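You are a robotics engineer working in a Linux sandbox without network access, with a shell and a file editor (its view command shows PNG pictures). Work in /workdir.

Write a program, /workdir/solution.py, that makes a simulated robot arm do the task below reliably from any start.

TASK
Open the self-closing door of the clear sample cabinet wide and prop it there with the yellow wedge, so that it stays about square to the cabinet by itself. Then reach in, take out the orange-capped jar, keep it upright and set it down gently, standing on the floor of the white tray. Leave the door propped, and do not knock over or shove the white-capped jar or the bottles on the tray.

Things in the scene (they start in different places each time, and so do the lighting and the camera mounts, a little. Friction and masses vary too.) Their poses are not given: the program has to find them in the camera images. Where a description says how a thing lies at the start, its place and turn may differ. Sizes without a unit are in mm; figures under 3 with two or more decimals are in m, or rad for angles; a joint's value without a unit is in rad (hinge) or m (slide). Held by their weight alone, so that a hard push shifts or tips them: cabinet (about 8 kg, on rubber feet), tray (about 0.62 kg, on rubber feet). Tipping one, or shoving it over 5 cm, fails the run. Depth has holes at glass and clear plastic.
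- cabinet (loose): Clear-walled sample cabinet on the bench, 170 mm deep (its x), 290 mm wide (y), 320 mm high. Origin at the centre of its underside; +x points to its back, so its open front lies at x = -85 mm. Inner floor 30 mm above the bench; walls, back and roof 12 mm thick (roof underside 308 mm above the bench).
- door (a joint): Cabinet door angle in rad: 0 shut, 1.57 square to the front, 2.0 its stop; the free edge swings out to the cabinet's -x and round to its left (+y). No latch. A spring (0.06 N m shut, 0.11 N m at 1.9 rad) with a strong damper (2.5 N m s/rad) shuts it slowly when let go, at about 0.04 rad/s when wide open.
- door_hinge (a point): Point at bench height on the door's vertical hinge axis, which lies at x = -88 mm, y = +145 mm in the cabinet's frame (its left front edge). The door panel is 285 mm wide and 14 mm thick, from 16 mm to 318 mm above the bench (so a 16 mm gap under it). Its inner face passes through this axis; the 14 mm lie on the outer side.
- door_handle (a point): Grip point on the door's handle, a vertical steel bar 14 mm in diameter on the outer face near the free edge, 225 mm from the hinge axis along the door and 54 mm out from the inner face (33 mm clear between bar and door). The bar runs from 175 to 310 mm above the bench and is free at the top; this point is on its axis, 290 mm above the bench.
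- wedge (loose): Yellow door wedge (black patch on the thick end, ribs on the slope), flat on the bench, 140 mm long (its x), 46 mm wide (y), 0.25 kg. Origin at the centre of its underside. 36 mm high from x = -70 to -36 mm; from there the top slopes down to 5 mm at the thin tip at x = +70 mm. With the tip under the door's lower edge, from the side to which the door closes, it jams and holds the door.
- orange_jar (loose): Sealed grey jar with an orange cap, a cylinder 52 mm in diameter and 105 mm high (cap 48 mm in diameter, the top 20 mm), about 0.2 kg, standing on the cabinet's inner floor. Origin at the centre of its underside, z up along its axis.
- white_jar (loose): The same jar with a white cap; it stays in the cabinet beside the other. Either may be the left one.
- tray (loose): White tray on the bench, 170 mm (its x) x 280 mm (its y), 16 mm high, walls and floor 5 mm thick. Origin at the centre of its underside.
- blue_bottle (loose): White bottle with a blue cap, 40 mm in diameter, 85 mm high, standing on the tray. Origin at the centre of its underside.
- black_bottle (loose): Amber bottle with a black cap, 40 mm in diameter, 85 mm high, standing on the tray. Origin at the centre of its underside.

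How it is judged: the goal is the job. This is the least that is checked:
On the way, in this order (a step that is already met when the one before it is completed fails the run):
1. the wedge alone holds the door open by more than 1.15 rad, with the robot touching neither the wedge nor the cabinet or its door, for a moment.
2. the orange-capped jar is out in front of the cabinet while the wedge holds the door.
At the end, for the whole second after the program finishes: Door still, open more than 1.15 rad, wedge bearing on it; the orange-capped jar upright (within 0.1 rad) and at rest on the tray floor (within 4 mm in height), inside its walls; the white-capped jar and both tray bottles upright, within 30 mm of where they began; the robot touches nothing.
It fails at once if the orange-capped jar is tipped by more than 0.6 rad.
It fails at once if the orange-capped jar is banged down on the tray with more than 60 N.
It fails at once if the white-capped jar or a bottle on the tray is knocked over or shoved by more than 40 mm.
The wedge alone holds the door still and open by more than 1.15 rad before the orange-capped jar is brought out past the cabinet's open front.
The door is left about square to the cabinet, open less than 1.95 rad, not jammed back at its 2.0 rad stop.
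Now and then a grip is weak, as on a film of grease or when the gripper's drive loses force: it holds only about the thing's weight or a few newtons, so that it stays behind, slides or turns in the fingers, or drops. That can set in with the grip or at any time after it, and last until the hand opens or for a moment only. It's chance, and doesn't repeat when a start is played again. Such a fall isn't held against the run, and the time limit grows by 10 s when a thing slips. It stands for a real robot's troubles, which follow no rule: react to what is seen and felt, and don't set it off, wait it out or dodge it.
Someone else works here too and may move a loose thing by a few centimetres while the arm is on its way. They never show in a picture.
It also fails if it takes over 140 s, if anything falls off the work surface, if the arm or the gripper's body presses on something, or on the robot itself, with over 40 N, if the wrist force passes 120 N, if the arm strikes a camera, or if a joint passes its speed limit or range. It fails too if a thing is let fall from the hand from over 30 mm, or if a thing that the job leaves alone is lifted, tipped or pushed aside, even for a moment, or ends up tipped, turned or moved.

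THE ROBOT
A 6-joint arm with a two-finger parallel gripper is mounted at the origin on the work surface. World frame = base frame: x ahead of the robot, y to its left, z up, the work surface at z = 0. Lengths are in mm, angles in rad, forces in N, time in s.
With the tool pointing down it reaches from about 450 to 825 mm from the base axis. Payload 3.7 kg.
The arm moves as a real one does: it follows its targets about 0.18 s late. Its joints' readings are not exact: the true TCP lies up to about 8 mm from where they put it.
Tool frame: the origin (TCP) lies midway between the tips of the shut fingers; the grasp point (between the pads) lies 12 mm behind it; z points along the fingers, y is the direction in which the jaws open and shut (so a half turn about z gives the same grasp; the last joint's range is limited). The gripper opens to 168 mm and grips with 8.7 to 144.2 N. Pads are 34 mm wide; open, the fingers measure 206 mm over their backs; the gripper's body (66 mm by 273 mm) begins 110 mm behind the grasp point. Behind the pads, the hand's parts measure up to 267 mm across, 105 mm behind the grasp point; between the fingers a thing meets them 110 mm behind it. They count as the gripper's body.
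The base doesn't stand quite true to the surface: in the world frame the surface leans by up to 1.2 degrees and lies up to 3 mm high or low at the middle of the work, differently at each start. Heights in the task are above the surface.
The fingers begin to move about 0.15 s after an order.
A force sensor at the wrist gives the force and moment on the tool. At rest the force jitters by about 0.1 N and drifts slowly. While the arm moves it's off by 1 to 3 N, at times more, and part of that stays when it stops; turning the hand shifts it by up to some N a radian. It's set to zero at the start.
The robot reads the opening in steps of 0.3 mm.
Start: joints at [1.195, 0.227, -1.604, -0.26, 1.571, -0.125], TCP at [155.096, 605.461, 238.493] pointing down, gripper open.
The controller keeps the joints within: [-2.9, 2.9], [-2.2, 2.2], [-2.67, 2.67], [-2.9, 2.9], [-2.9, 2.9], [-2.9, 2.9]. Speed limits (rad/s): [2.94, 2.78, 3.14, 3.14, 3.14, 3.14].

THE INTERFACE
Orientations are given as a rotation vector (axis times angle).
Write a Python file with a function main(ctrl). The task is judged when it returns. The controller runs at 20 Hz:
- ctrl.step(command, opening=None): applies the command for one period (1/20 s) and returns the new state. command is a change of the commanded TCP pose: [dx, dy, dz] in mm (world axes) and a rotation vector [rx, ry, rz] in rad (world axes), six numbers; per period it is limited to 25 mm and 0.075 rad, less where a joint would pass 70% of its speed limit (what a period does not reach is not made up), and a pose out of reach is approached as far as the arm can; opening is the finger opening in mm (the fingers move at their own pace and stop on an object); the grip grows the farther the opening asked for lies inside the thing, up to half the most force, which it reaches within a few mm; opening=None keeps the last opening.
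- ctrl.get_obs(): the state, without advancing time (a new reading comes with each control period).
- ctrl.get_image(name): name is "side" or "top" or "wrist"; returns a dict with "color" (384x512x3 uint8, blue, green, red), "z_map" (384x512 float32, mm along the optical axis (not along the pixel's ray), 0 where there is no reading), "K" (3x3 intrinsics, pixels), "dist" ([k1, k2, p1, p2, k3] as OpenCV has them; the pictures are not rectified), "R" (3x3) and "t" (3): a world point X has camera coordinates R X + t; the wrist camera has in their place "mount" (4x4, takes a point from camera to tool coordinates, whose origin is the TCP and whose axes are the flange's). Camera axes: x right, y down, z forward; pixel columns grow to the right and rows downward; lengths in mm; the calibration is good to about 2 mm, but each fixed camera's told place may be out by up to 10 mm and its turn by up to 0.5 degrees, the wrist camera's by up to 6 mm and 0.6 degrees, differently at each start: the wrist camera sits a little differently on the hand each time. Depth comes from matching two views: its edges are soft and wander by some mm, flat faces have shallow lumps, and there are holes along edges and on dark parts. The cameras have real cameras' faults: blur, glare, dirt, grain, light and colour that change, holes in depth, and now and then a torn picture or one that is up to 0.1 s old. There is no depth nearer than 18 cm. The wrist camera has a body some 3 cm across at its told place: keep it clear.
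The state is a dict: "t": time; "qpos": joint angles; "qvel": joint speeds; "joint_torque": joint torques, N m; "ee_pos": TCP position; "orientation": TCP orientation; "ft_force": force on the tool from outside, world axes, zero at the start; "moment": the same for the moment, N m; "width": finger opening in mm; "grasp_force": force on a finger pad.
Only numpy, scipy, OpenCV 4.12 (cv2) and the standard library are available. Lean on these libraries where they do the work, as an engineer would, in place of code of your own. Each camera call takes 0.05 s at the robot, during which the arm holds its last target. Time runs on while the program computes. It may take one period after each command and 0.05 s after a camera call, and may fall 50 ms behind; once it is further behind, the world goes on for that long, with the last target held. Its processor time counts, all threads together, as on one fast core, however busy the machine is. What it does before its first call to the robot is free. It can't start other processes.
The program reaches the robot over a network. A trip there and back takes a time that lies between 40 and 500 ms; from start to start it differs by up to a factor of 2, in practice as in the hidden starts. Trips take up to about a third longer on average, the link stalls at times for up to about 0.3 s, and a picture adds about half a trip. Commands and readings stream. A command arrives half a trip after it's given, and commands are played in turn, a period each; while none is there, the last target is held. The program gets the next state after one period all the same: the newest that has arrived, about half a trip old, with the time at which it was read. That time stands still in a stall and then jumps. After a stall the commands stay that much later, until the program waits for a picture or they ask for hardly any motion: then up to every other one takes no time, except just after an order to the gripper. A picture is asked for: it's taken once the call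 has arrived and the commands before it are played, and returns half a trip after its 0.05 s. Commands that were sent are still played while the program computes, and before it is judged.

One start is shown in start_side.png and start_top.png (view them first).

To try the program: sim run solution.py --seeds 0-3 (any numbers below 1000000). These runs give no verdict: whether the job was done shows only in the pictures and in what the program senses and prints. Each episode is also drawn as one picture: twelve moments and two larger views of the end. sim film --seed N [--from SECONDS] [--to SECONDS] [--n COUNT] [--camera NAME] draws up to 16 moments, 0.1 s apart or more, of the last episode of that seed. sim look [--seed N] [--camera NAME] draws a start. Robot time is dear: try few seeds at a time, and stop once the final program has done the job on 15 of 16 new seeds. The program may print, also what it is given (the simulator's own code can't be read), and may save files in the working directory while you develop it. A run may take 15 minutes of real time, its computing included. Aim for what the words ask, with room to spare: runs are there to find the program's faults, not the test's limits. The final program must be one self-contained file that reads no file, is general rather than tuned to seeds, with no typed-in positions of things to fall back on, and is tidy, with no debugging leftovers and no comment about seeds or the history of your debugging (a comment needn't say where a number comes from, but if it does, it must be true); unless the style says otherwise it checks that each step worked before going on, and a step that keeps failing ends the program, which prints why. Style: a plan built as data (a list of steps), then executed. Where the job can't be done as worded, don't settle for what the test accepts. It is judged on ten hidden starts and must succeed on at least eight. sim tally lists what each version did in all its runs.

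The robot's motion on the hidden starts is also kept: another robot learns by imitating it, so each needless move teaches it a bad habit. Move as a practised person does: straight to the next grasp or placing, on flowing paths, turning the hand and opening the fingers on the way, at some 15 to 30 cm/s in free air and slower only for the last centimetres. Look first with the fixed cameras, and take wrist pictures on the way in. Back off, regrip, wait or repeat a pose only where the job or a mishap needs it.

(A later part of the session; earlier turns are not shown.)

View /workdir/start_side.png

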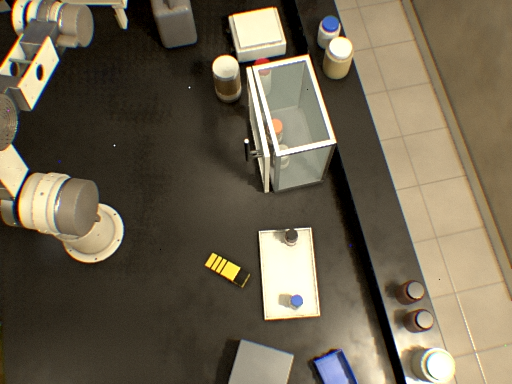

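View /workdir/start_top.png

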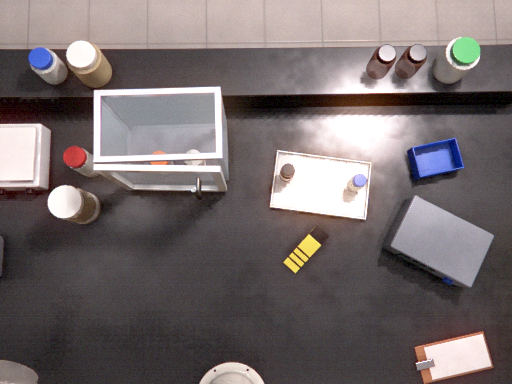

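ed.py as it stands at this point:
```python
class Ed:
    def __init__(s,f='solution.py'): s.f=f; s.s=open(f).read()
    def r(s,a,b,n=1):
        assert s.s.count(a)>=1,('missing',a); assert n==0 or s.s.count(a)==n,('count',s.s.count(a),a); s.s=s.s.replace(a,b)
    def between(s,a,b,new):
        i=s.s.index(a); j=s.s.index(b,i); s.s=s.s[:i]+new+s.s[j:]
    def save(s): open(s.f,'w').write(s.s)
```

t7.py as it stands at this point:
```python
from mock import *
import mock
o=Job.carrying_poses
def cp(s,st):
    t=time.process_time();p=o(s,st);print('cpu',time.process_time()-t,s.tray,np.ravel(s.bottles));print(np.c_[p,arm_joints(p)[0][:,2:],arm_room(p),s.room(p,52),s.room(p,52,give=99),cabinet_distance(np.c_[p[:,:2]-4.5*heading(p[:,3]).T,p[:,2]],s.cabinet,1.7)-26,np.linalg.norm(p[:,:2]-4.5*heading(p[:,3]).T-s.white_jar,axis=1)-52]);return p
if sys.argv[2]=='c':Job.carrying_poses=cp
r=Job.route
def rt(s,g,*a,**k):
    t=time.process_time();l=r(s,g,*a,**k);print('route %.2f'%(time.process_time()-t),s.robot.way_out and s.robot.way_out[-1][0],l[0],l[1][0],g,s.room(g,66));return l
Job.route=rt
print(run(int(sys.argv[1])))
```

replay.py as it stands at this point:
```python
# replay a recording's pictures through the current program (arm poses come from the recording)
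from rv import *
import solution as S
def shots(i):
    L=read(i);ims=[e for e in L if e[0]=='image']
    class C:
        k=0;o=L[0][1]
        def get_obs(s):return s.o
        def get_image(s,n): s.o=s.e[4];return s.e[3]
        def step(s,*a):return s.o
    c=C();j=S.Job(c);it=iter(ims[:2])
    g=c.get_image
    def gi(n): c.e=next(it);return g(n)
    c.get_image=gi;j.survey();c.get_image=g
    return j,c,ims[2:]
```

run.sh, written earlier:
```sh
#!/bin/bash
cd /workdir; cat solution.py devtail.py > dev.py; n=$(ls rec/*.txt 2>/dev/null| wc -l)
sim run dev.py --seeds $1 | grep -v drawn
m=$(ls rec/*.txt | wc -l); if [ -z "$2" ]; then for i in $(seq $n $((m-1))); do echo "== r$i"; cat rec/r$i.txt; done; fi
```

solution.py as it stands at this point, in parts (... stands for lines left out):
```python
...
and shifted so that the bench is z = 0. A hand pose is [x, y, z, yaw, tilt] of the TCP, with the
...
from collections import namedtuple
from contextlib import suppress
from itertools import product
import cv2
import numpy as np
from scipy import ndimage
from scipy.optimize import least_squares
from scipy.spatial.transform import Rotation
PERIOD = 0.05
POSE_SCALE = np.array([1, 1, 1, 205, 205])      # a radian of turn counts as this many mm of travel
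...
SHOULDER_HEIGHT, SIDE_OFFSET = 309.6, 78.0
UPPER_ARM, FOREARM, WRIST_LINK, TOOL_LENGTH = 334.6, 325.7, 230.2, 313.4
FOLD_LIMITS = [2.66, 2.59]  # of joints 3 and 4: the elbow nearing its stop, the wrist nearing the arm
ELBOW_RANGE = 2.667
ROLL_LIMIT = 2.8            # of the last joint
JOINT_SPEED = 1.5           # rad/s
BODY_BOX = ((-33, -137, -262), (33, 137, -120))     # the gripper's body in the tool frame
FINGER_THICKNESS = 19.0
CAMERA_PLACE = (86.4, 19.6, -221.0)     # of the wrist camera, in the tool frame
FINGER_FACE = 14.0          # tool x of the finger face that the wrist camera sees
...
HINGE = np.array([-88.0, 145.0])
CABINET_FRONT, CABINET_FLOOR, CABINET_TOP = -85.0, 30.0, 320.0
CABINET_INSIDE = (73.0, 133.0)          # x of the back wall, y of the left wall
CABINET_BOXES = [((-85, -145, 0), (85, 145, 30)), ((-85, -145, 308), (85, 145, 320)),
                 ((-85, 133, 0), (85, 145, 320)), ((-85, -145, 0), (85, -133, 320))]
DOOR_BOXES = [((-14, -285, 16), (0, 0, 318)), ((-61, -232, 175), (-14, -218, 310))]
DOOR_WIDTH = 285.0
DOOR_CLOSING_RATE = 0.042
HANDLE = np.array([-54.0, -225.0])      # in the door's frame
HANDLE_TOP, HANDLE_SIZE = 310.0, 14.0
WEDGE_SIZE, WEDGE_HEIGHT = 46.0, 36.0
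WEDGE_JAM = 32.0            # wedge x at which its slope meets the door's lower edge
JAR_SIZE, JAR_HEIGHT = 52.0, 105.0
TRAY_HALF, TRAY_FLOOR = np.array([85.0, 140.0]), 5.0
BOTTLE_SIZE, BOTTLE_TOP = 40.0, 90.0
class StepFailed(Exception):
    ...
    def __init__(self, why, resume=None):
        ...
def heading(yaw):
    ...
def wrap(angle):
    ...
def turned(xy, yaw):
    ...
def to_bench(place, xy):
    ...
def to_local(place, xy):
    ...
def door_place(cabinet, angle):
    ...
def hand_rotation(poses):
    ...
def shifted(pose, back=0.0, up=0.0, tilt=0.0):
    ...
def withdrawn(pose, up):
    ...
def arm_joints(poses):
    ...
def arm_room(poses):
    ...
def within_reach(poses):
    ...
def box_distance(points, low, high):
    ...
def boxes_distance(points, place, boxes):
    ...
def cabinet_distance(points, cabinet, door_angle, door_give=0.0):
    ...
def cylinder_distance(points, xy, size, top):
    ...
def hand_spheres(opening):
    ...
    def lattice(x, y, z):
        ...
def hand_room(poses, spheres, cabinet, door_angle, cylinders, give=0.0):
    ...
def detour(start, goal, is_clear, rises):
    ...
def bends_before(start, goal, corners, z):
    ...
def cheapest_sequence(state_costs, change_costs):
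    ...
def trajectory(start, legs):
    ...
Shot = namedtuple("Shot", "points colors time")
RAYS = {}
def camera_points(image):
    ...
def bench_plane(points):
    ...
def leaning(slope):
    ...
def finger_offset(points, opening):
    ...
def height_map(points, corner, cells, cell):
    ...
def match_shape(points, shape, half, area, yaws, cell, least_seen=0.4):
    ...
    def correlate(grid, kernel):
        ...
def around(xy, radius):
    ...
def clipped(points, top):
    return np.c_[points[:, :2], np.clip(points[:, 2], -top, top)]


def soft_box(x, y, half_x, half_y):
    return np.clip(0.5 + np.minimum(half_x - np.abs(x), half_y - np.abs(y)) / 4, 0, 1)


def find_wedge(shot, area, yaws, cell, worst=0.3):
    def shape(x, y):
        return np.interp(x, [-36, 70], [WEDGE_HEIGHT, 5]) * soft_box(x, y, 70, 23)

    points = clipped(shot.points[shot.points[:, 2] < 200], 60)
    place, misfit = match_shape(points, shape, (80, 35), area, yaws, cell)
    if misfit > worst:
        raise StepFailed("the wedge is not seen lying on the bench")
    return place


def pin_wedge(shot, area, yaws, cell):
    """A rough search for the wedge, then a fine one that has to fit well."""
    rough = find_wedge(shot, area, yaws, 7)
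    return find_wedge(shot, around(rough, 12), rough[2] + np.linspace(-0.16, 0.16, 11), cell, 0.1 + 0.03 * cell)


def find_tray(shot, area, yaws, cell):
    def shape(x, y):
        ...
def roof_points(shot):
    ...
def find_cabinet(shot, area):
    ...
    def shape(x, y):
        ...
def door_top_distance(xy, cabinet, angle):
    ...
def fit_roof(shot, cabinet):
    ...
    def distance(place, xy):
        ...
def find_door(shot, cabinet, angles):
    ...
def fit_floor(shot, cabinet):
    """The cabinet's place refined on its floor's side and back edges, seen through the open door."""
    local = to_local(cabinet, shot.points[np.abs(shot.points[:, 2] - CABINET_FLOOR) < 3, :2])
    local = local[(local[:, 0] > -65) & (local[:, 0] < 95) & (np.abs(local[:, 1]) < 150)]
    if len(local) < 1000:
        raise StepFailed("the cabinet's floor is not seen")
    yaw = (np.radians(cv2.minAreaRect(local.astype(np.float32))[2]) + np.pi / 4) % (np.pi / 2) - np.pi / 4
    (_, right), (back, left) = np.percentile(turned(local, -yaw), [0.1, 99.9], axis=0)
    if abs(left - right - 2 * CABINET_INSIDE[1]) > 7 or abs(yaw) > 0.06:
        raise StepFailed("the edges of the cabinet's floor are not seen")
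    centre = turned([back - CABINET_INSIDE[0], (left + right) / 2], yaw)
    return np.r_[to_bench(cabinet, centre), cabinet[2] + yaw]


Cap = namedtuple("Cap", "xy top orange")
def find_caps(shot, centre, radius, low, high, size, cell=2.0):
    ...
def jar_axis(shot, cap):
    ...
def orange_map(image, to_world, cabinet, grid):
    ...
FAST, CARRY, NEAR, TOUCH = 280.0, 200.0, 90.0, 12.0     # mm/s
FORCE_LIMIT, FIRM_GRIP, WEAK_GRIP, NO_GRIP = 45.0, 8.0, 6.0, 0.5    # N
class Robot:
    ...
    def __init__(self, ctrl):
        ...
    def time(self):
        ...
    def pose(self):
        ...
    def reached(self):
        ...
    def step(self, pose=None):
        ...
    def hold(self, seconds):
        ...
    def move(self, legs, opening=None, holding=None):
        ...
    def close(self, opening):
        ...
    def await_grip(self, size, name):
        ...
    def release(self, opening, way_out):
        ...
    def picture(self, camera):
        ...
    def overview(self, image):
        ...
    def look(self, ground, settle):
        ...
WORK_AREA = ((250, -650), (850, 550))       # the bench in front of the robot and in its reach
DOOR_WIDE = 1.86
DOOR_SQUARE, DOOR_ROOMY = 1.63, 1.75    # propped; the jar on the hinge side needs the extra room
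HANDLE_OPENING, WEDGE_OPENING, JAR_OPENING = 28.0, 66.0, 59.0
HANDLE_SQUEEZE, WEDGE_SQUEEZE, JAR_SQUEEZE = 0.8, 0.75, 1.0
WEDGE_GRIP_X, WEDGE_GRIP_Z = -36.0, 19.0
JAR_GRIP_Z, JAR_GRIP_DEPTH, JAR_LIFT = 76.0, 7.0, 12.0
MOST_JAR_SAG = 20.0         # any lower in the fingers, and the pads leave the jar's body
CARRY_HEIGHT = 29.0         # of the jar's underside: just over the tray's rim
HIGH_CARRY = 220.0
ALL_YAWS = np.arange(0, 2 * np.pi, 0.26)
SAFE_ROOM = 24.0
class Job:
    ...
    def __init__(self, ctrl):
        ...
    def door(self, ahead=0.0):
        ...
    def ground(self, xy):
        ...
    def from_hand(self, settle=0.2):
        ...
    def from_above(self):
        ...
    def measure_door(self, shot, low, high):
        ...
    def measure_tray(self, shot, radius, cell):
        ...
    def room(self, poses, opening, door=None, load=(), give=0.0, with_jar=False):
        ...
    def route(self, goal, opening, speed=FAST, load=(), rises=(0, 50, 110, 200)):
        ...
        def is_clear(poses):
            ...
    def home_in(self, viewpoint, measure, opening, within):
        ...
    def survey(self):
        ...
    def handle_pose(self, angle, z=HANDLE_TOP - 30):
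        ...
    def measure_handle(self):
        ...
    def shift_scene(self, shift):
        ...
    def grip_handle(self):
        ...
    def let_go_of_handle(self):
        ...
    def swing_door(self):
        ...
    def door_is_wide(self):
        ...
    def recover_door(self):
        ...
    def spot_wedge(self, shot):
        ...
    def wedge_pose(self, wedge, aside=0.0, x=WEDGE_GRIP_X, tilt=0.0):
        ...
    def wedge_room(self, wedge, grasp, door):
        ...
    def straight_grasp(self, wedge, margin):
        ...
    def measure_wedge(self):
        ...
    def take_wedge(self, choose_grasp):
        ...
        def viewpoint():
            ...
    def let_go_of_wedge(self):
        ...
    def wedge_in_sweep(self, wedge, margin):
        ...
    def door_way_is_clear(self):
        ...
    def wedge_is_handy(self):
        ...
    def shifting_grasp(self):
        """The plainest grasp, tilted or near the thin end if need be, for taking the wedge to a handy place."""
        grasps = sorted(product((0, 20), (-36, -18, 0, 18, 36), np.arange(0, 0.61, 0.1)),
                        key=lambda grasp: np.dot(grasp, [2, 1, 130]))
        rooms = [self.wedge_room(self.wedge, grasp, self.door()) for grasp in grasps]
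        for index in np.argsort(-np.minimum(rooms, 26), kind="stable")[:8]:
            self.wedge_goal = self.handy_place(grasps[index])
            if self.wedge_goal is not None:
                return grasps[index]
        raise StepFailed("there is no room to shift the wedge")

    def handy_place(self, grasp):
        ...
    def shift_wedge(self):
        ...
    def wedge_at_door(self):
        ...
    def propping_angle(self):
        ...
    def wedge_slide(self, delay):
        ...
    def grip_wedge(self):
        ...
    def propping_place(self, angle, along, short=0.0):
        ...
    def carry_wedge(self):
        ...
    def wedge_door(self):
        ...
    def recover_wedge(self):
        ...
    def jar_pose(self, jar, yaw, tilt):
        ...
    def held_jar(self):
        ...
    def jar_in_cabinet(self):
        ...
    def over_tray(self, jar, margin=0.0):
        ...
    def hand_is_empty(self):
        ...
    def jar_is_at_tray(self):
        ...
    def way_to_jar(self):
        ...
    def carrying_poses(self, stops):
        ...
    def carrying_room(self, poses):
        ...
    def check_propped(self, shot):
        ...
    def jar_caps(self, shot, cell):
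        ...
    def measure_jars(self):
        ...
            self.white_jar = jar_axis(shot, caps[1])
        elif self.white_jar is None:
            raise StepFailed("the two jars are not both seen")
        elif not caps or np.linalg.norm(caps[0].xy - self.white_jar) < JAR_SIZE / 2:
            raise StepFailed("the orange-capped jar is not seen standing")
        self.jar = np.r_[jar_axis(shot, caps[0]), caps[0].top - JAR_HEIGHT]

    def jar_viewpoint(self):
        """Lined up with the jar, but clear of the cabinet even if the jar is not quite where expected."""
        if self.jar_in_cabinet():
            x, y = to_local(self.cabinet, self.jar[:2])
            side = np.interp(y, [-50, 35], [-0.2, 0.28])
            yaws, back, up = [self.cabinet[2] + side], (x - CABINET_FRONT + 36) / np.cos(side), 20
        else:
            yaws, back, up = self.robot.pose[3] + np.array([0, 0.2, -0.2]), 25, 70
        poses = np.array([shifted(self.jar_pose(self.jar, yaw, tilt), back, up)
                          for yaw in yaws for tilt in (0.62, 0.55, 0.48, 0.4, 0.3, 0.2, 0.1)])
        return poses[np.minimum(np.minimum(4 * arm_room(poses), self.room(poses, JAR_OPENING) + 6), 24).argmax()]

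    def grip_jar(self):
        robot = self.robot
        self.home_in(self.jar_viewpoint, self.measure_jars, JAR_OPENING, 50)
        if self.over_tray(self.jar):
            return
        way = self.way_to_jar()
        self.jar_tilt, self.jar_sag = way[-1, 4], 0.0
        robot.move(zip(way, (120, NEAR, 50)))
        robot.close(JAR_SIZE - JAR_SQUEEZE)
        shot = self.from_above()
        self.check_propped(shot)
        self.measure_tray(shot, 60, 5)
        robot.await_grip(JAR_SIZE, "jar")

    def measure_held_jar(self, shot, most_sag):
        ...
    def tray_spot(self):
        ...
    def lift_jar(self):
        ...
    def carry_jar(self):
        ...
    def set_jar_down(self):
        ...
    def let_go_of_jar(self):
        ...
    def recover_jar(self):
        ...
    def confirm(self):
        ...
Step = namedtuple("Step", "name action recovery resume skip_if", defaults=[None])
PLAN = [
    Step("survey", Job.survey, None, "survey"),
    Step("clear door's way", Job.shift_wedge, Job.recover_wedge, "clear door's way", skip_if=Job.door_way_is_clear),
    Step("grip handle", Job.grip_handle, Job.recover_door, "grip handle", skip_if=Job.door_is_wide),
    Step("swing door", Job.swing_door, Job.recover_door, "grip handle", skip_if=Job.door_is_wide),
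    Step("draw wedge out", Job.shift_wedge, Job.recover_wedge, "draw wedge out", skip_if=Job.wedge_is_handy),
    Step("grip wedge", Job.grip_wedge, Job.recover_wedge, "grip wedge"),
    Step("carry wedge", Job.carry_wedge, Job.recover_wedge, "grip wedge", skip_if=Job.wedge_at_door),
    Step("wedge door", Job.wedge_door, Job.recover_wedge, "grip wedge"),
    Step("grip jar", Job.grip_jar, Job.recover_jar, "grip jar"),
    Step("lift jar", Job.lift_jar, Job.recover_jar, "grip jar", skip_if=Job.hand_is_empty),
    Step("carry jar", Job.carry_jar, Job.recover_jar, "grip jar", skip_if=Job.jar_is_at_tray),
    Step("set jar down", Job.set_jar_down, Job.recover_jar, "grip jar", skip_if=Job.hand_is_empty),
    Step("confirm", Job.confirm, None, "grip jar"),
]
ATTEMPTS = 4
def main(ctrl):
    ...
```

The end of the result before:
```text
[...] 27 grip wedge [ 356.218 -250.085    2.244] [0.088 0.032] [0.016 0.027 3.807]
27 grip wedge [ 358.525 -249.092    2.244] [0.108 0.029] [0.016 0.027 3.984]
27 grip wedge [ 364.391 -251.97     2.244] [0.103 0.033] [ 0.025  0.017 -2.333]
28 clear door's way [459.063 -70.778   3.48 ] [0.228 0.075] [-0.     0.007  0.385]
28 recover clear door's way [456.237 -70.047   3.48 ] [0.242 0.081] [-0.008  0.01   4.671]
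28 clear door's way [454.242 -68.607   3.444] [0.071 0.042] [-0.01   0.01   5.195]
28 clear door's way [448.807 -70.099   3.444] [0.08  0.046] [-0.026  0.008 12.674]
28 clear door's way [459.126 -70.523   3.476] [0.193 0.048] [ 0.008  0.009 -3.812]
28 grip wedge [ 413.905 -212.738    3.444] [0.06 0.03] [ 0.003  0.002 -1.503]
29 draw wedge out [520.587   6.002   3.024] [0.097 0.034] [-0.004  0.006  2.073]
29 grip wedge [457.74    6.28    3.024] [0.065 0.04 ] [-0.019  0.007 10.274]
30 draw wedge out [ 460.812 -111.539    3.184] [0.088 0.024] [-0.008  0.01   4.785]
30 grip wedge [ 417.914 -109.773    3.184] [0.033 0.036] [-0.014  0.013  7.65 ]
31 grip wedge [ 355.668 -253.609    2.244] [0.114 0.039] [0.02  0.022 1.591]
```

```bash
cd /workdir && python3 - <<'E'
from ed import Ed
e=Ed('solution.py')
e.r("def find_wedge(shot, area, yaws, cell, worst=0.3):","def find_wedge(shot, area, yaws, cell, worst):")
e.r("rough = find_wedge(shot, area, yaws, 7)","rough = find_wedge(shot, area, yaws, 7, 0.5)")
e.r('''        for index in np.argsort(-np.minimum(rooms, 26), kind="stable")[:8]:
''','''        merits = np.minimum(rooms, 26) + [12 * (grasp == self.wedge_grasp) for grasp in grasps]
        for index in np.argsort(-merits, kind="stable")[:8]:
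''')
e.r('''        """The plainest grasp, tilted or near the thin end if need be, for taking the wedge to a handy place."""''','''        """The plainest grasp for taking the wedge to a handy place: tilted or near the thin end if need be.

        A grasp that the hand has already set out for is kept unless another has much more room.
        """''')
e.r('''    if abs(left - right - 2 * CABINET_INSIDE[1]) > 7 or abs(yaw) > 0.06:
        raise StepFailed("the edges of the cabinet's floor are not seen")
    centre = turned([back - CABINET_INSIDE[0], (left + right) / 2], yaw)
''','''    centre = turned([back - CABINET_INSIDE[0], (left + right) / 2], yaw)
    if abs(left - right - 2 * CABINET_INSIDE[1]) > 7 or abs(yaw) > 0.06 or abs(centre[0]) > 20:
        raise StepFailed("the edges of the cabinet's floor are not seen")
''')
e.between("    def jar_viewpoint(self):","    def grip_jar(self):",'''    def jar_viewpoint(self):
        """Lined up with the jar, but clear of the cabinet even if the jar is not quite where expected."""
        if self.jar_in_cabinet():
            x, y = to_local(self.cabinet, self.jar[:2])
            side = np.interp(y, [-50, 35], [-0.2, 0.28])
            yaws, tilts = self.cabinet[2] + side * np.array([1, 0.5]), (0.62, 0.55, 0.48)    # to see under the roof
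            back, up = (x - CABINET_FRONT + 36) / np.cos(side), 20
        else:
            yaws, tilts = self.robot.pose[3] + np.array([0, 0.2, -0.2]), (0.4, 0.3, 0.2, 0.1)
            back, up = 25, 70
        poses = within_reach([shifted(self.jar_pose(self.jar, yaw, tilt), back, up) for yaw in yaws for tilt in tilts])
        merits = np.minimum(self.room(poses, JAR_OPENING), 18) + np.interp(arm_room(poses), [-12, -2, 6], [-60, -4, 0])
        return poses[merits.argmax()]

''')
e.save()
E
OMP_NUM_THREADS=1 python3 mock.py 1000 1030 1100 1120| grep -v " cab"| cut -c1-200; for i in 1000 1001 1002 1100; do python3 t7.py $i r | grep route | tail -1; done
```

```text
1000 FAIL grip jar: no clear way for the hand was found; END t21 
1001  t40 clr carry wedge r7@18.1 F0 q3 -2.61 | grip jar r1@27.8 F0 q3 -2.63 q4 -2.53 s26 | lift jar r1@30.3 F0 q4 -2.53 s26 | carry jar r1@30.4 F0 q3 -2.66 q4 -2.56 s23
1007  t37 clr 
1014  t35 clr 
1016  t36 clr 
1018  t37 clr wedge door r3@20.8 F0 q3 -2.62
1019  t35 clr 
1022  t35 clr 
1027  t38 clr 
1029  t35 clr 
1100  t37 carry jar r-4@29.0 F0 q3 -2.67
1101  t39 clr carry wedge r7@18.1 F0 q3 -2.61
1107  t35 clr 
1114  t35 clr 
1116  t35 clr 
1118  t34 clr wedge door r4@20.8 F0 q3 -2.62
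1119  t35 clr 
route 0.33 [ 379.33 -283.24   43.     -0.9     0.  ] (array([302.91, 118.11, 165.5 ,  -1.37,   0.  ]), 150.0) [344.1  185.23  33.    -1.49   0.  ] [344.1  185.23  33.    -1.49   0.  ] [15.38]
route 0.46 [351.11 286.26  60.    -1.84   0.  ] (array([356.09, 205.96, 234.95,  -1.45,   0.05]), 280.0) [451.04 165.09 319.79   0.12   0.24] [490.76 169.76 119.79   0.12   0.48] [26.09]
route 0.41 [350.02 223.96  60.    -1.66   0.  ] (array([357.61, 149.77, 234.95,  -1.25,   0.05]), 280.0) [460.36 127.21 319.79   0.37   0.24] [497.69 141.57 119.79   0.37   0.48] [21.22]
route 0.44 [327.97 272.1   60.    -1.66   0.  ] (array([333.6 , 158.54, 189.9 ,  -0.9 ,   0.12]), 280.0) [439.23 144.99 319.79  -0.13   0.24] [478.9  139.8  119.79  -0.13   0.48] [34.]
```

```bash
cd /workdir && python3 - <<'E'
from ed import Ed
e=Ed('solution.py')
e.r('''        def is_clear(poses):
''','''        def is_clear(poses):
            poses = within_reach(poses) if fold < 0 else poses
''')
e.save()
E
OMP_NUM_THREADS=1 python3 mock.py 1000 1008 1100 1108| grep -v " cab"| cut -c1-200; for i in 1000 1001 1002 1100 1005 1010; do python3 t7.py $i r | grep route | tail -1; done
```

```text
1000  t37 grip jar r1@26.3 F0 q3 -2.67 q4 -2.62 s8 | lift jar r1@27.4 F0 q4 -2.62 s8 | carry jar r1@27.5 F0 q3 -2.67 q4 -2.59 s14
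1001  t40 clr carry wedge r7@18.1 F0 q3 -2.61 | grip jar r1@27.8 F0 q3 -2.63 q4 -2.53 s26 | lift jar r1@30.3 F0 q4 -2.53 s26 | carry jar r1@30.4 F0 q3 -2.66 q4 -2.56 s23
1007  t37 clr 
1100  t36 carry jar r-4@28.1 F0 q3 -2.67
1101  t39 clr carry wedge r7@18.1 F0 q3 -2.61
1107  t35 clr 
route 0.39 [322.76 292.29  60.    -1.78   0.  ] (array([349.97,  91.95,  90.15,  -0.79,   0.31]), 210.0) [477.19 191.62 120.3    0.21   0.62] [477.19 191.62 120.3    0.21   0.62] [24.63]
route 0.25 [351.11 286.26  60.    -1.84   0.  ] (array([356.09, 205.96, 234.95,  -1.45,   0.05]), 280.0) [451.04 165.09 319.79   0.12   0.24] [490.76 169.76 119.79   0.12   0.48] [26.09]
route 0.41 [350.02 223.96  60.    -1.66   0.  ] (array([357.61, 149.77, 234.95,  -1.25,   0.05]), 280.0) [460.36 127.21 319.79   0.37   0.24] [497.69 141.57 119.79   0.37   0.48] [21.22]
route 0.20 [327.97 272.1   60.    -1.66   0.  ] (array([313.43, 105.95, 139.9 ,  -0.9 ,   0.24]), 280.0) [478.9  139.8  119.79  -0.13   0.48] [478.9  139.8  119.79  -0.13   0.48] [34.]
route 0.12 [361.88 173.74  60.    -1.63   0.  ] (array([418.77,  -9.63,  90.15,  -0.61,   0.31]), 280.0) [515.66 106.99 120.3    0.4    0.62] [515.66 106.99 120.3    0.4    0.62] [21.72]
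route 0.21 [371.38 347.03  60.    -1.87   0.  ] (array([454.84, 138.1 ,  90.15,  -0.85,   0.31]), 280.0) [538.3  229.16 120.3    0.16   0.62] [538.3  229.16 120.3    0.16   0.62] [27.63]
```

```bash
cd /workdir && python3 - <<'E'
from ed import Ed
e=Ed('solution.py')
e.r('''            poses = within_reach(poses) if fold < 0 else poses
''','')
e.r("arm_room(poses) >= fold - 6 * (1 - share)","arm_room(poses) >= fold - 12 * (1 - share)")
e.r('''                clear[clear] = self.room(poses[clear], opening, door, load, with_jar=True) >= needed[clear]''','''                room = self.room(within_reach(poses[clear]), opening, door, load, with_jar=True)
                clear[clear] = room >= needed[clear]''')
e.save()
E
OMP_NUM_THREADS=1 python3 mock.py 1000 1008 1100 1108| grep -v " cab"| cut -c1-200; for i in 1000 1001 1002 1100 ; do python3 t7.py $i r | grep route | tail -2; done
```

```text
1000  t37 grip jar r1@26.7 F0 q3 -2.67 q4 -2.62 s8 | lift jar r1@27.8 F0 q4 -2.62 s8 | carry jar r1@27.9 F0 q3 -2.67 q4 -2.59 s14
1001  t40 clr carry wedge r7@18.1 F0 q3 -2.61 | grip jar r1@27.8 F0 q3 -2.63 q4 -2.53 s26 | lift jar r1@30.3 F0 q4 -2.53 s26 | carry jar r1@30.4 F0 q3 -2.66 q4 -2.56 s23
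1007  t37 clr 
1100  t37 carry jar r-4@28.8 F0 q3 -2.67
1101  t39 clr carry wedge r7@18.1 F0 q3 -2.61
1107  t35 clr 
route 0.39 [ 379.33 -283.24   43.     -0.9     0.  ] (array([302.91,  68.11, 165.5 ,  -1.37,   0.  ]), 150.0) [344.1  185.23  33.    -1.49   0.  ] [344.1  185.23  33.    -1.49   0.  ] [15.38]
route 0.91 [322.76 292.29  60.    -1.78   0.  ] (array([379.97, 141.95, 140.15,  -0.79,   0.31]), 175.0) [477.19 191.62 120.3    0.21   0.62] [477.19 191.62 120.3    0.21   0.62] [24.63]
route 0.59 [ 443.   -103.7    43.      0.01    0.  ] (array([413.07,  25.93,  38.  ,  -0.71,   0.  ]), 125.0) [383.15 155.57  33.    -1.43   0.  ] [383.15 155.57  33.    -1.43   0.  ] [13.]
route 0.30 [351.11 286.26  60.    -1.84   0.  ] (array([356.09, 205.96, 234.95,  -1.45,   0.05]), 280.0) [451.04 165.09 319.79   0.12   0.24] [490.76 169.76 119.79   0.12   0.48] [26.09]
route 0.32 [ 370.41 -306.41   43.     -0.38    0.  ] (array([401.4 , -92.4 ,  38.  ,  -0.88,   0.  ]), 150.0) [382.39 121.61  33.    -1.38   0.  ] [382.39 121.61  33.    -1.38   0.  ] [16.36]
route 0.28 [350.02 223.96  60.    -1.66   0.  ] (array([357.61, 149.77, 234.95,  -1.25,   0.05]), 280.0) [460.36 127.21 319.79   0.37   0.24] [497.69 141.57 119.79   0.37   0.48] [21.22]
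route 0.43 [ 379.33 -283.24   43.     -0.9     0.  ] (array([302.91,  68.11, 165.5 ,  -1.37,   0.  ]), 150.0) [344.1  185.23  33.    -1.49   0.  ] [344.1  185.23  33.    -1.49   0.  ] [15.38]
route 0.27 [327.97 272.1   60.    -1.66   0.  ] (array([333.6 , 158.54, 189.9 ,  -0.9 ,   0.12]), 280.0) [439.23 144.99 319.79  -0.13   0.24] [478.9  139.8  119.79  -0.13   0.48] [34.]
```

```bash
cd /workdir && cat > t14.py <<'E'
from replay import *
from solution import *
for i in range(5,32):
    j,c,ims=shots(i);P=j.bench.points;P=P[(P[:,2]>25)&(P[:,2]<290)]
    l=to_local(j.cabinet,P[:,:2]);P=P[(l[:,1]>160)&(np.linalg.norm(l-HINGE,axis=1)<400)&(np.linalg.norm(l-HINGE,axis=1)>45)]
    d=boxes_distance(P,door_place(j.cabinet,1.86),DOOR_BOXES)
    print(i,np.sort(d)[:12:4].round(),end='; ')
E
python3 t14.py; FAULT='("carry jar",22,51.8);MOST_JAR_SAG=-15;_l=Job.let_go_of_jar;Job.let_go_of_jar=lambda s:(globals().update(MOST_JAR_SAG=20),_l(s))' ./run.sh 208; ./run.sh 207,377
```

```text
5 [46. 47. 48.]; 6 [29. 32. 32.]; 7 [32. 32. 33.]; 8 [26. 29. 30.]; 9 [109. 110. 110.]; 10 [125. 128. 128.]; 11 [35. 36. 37.]; 12 [148. 159. 213.]; 13 [148. 159. 213.]; 14 [180. 182. 182.]; 15 [ 51. 113. 113.]; 16 [82. 83. 84.]; 17 [135. 136. 136.]; 18 [180. 182. 182.]; 19 [34. 37. 38.]; 20 [82. 85. 86.]; 21 [83. 86. 86.]; 22 [22. 23. 23.]; 23 [29. 31. 33.]; 24 [138. 140. 141.]; 25 [18. 20. 21.]; 26 [138. 140. 141.]; 27 [54. 69. 69.]; 28 [163. 219. 220.]; 29 [27. 29. 31.]; 30 [50. 51. 52.]; 31 [54. 69. 69.]; seed 208: ran (56.73 s, 1.33 s of it while the program computed)
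  peaks (forces smoothed over 0.04 s; joint_speed as a share of its limit): {'wrist_N': 30.85, 'joint_speed': 0.55}
  printed:
    rec 32
    32.2 s, carry jar: the grip on the jar gave way
    Done after 55.2 s.
1 run
== r32
1.2 survey cpu 0.59 door [0.   1.19 0.02] cab [634.64 167.06  -0.06] wedge [ 407.   -206.      2.76] sag 0.0 floor 2.0 None gf 0.0 
7.0 grip handle cpu 0.33 door [-0.01  6.16  0.  ] cab [634.57 167.3   -0.06] gf 13.4 [ 4.17  4.19 -1.53]
10.8 swing door cpu 0.35 door [ 1.86 10.06  0.04] gf 0.0 
17.1 grip wedge cpu 1.01 door [ 1.62 17.05  0.04] wedge [ 405.   -201.      2.76] sag 0.0 floor 2.1 [0] gf 23.3 
20.8 carry wedge cpu 0.30 door [ 1.62 17.05  0.04] wedge [ 405.   -201.      2.76] sag 0.6 floor 2.0 [0] gf 27.9 
22.9 wedge door cpu 0.08 door [ 1.75 22.93  0.  ] wedge [362.61 330.18   1.34] sag 0.6 floor 2.0 [0] gf 25.7 
   grasp [0.26 0.78] room [8.94 8.92 6.11] [8.94 8.92 8.94] jar [-40.08  35.61] white [-31.76 -55.56]
28.6 grip jar cpu 1.00 door [ 1.76 28.64  0.  ] cab [630.51 166.85  -0.06] jar [592.5  204.66  29.87] sag 0.0 [ 556. -413.  559. -210.] gf 19.4 
30.2 lift jar cpu 0.07 door [ 1.76 28.64  0.  ] jar [592.5  204.66  29.87] sag 0.3 [ 556. -413.  559. -210.] gf 20.8 
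   INJECT 31.5
   FAIL the grip on the jar gave way
32.2 carry jar cpu 1.02 door [ 1.76 28.64  0.  ] jar [592.5  204.66  29.87] sag 0.3 [ 556. -413.  559. -210.] gf 3.1 
39.8 recover carry jar cpu 0.34 door [ 1.76 28.64  0.  ] jar [508.39 176.92   0.  ] sag 1.7 [ 556. -413.  559. -210.] gf 0.0 
   grasp [0.24 0.6 ] room [33.01 34.87 34.87] [33.01 34.87 34.87] jar [-125.43    8.54] white [-31.42 -54.5 ]
45.0 grip jar cpu 0.77 door [ 1.76 45.02  0.  ] cab [630.51 166.85  -0.06] jar [505.77 182.43   0.89] sag 0.0 [ 555. -413.  561. -208.] gf 13.9 
46.8 lift jar cpu 0.10 door [ 1.76 45.02  0.  ] jar [505.77 182.43   0.89] sag 2.0 [ 555. -413.  561. -208.] gf 19.9 
50.0 carry jar cpu 0.54 door [ 1.76 45.02  0.  ] jar [505.77 182.43   0.89] sag 2.0 [ 555. -413.  561. -208.] gf 19.9 
52.9 set jar down cpu 0.61 door [ 1.76 45.02  0.  ] jar [ 570.47 -311.73    5.  ] sag 1.2 [ 559. -208.  555. -416.] gf 19.9 
55.2 confirm cpu 0.26 door [ 1.76 54.5   0.  ] gf 0.0 
r32 grip handle r7@6.1 F3 | swing door r99@7.0 F32 | grip wedge r15@11.9 F3 | carry wedge r23@19.2 F8 q3 -2.63 | wedge door r35@22.7 F9 | grip jar r8@27.9 F9 q3 -2.62 | lift jar r6@29.4 F4 | carry jar r6@30.6 F3 q4 -2.54 s26 | recover carry jar r20@32.4 F3 q3 -2.62 q4 -2.77 s2 | grip jar r16@41.1 F2 q3 -2.61 q4 -2.78 s1 | lift jar r33@45.8 F6 | carry jar r7@48.5 F3 q3 -2.65 | set jar down r35@52.9 F3 | confirm r30@53.5 F7
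seed 207: ran (45.33 s, 1.24 s of it while the program computed)
  peaks (forces smoothed over 0.04 s; joint_speed as a share of its limit): {'wrist_N': 24.02, 'joint_speed': 0.54}; upsets: ['wedge was moved 16 mm at 13.5 s']
  printed:
    rec 34
    Done after 43.8 s.
seed 377: ran (43.0 s, 1.13 s of it while the program computed)
  peaks (forces smoothed over 0.04 s; joint_speed as a share of its limit): {'wrist_N': 36.8, 'joint_speed': 0.55}; upsets: ['wedge was moved 21 mm at 12.8 s']
  printed:
    rec 33
    Done after 41.5 s.
2 run
== r33
0.9 survey cpu 0.64 door [0.05 0.9  0.02] cab [673.89 160.    -0.07] wedge [523.   -27.     2.86] sag 0.0 floor 5.4 None gf 0.0 
6.5 grip handle cpu 0.31 door [-0.    5.84  0.  ] cab [671.85 168.75  -0.07] gf 8.4 [ 5.26 -1.63  3.2 ]
10.1 swing door cpu 0.47 door [1.86 9.59 0.04] gf 0.0 
17.3 draw wedge out cpu 1.43 door [1.86 9.59 0.04] wedge [ 428.   -118.      2.83] sag 0.0 floor 3.7 [ 0.  18.   0.1] gf 18.1 
20.6 grip wedge cpu 0.84 door [ 1.45 20.48  0.04] wedge [ 427.   -115.      2.83] sag 0.0 floor 2.3 [0] gf 18.3 
23.4 carry wedge cpu 0.17 door [ 1.45 20.48  0.04] wedge [ 427.   -115.      2.83] sag -0.0 floor 1.7 [0] gf 26.1 
26.1 wedge door cpu 0.08 door [ 1.75 26.06  0.  ] wedge [391.84 336.79   1.33] sag -0.0 floor 1.7 [0] gf 25.6 
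   grasp [0.23 0.9 ] room [16.38 10.92  6.66] [16.38 10.92 10.92] jar [-37.09  36.56] white [-19.17 -53.02]
31.4 grip jar cpu 1.02 door [ 1.73 31.27  0.  ] cab [670.17 166.12  -0.07] jar [635.58 205.05  30.06] sag 0.0 [ 626. -386.  530. -189.] gf 22.8 
32.6 lift jar cpu 0.07 door [ 1.73 31.27  0.  ] jar [635.58 205.05  30.06] sag -0.4 [ 626. -386.  530. -189.] gf 22.8 
36.8 carry jar cpu 0.43 door [ 1.73 31.27  0.  ] jar [635.58 205.05  30.06] sag -0.4 [ 626. -386.  530. -189.] gf 22.8 
39.6 set jar down cpu 0.60 door [ 1.73 31.27  0.  ] jar [ 581.48 -287.79    5.  ] sag -1.6 [ 626. -389.  534. -188.] gf 22.8 
41.5 confirm cpu 0.26 door [ 1.74 41.    0.  ] gf 0.0 
== r34
1.1 survey cpu 0.66 door [0.03 1.1  0.02] cab [570.57 176.1   -0.03] wedge [ 331.   -269.      2.28] sag 0.0 floor 9.1 None gf 0.0 
6.7 grip handle cpu 0.34 door [-0.01  5.96  0.  ] cab [577.15 178.67  -0.03] gf 12.5 [ 7.02 -2.54 -2.6 ]
10.5 swing door cpu 0.44 door [1.86 9.8  0.04] gf 0.0 
16.9 grip wedge cpu 0.94 door [ 1.6  16.83  0.04] wedge [ 357.   -255.      2.24] sag 0.0 floor 5.7 [0] gf 20.3 
22.2 carry wedge cpu 0.83 door [ 1.6  16.83  0.04] wedge [ 357.   -255.      2.24] sag 1.6 floor 6.6 [0] gf 25.8 
24.5 wedge door cpu 0.09 door [ 1.75 24.51  0.  ] wedge [330.55 328.44   1.36] sag 1.6 floor 6.6 [0] gf 25.8 
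   grasp [0.25 0.78] room [5.77 5.84 2.13] [5.77 5.84 4.11] jar [-27.92  31.93] white [-26.04 -54.75]
31.2 grip jar cpu 1.75 door [ 1.74 31.11  0.  ] cab [576.34 179.    -0.03] jar [549.47 211.82  29.9 ] sag 0.0 [ 515. -355.  452. -176.] gf 23.9 
32.6 lift jar cpu 0.06 door [ 1.74 31.11  0.  ] jar [549.47 211.82  29.9 ] sag 0.0 [ 515. -355.  452. -176.] gf 23.9 
38.8 carry jar cpu 0.88 door [ 1.74 31.11  0.  ] jar [549.47 211.82  29.9 ] sag 0.0 [ 515. -355.  452. -176.] gf 23.9 
41.7 set jar down cpu 0.57 door [ 1.74 31.11  0.  ] jar [ 508.9  -262.84    5.  ] sag -1.8 [ 456. -173.  518. -359.] gf 23.9 
43.8 confirm cpu 0.28 door [ 1.74 43.23  0.  ] gf 0.0 
r33 grip handle r10@5.6 F4 | swing door r99@6.5 F13 | draw wedge out r20@11.3 F4 q3 -2.65 | grip wedge r55@20.6 F37 q3 -2.66 | carry wedge r24@22.9 F8 | wedge door r23@23.5 F10 | grip jar r6@31.4 F8 q4 -2.56 s19 | lift jar r6@32.1 F4 q4 -2.56 s19 | carry jar r6@32.8 F4 q3 -2.67 q4 -2.56 s17 | set jar down r40@36.9 F3 | confirm r36@40.3 F3
r34 grip handle r9@5.8 F2 | swing door r99@6.8 F25 | grip wedge r16@11.5 F4 | carry wedge r6@21.6 F8 q3 -2.66 | wedge door r13@22.3 F11 q3 -2.66 | grip jar r2@31.2 F6 q3 -2.67 q4 -2.62 s9 | lift jar r2@31.9 F5 q4 -2.62 s9 | carry jar r1@35.0 F5 q3 -2.67 q4 -2.59 s14 | set jar down r30@41.7 F4 q3 -2.63 | confirm r25@42.3 F2
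```

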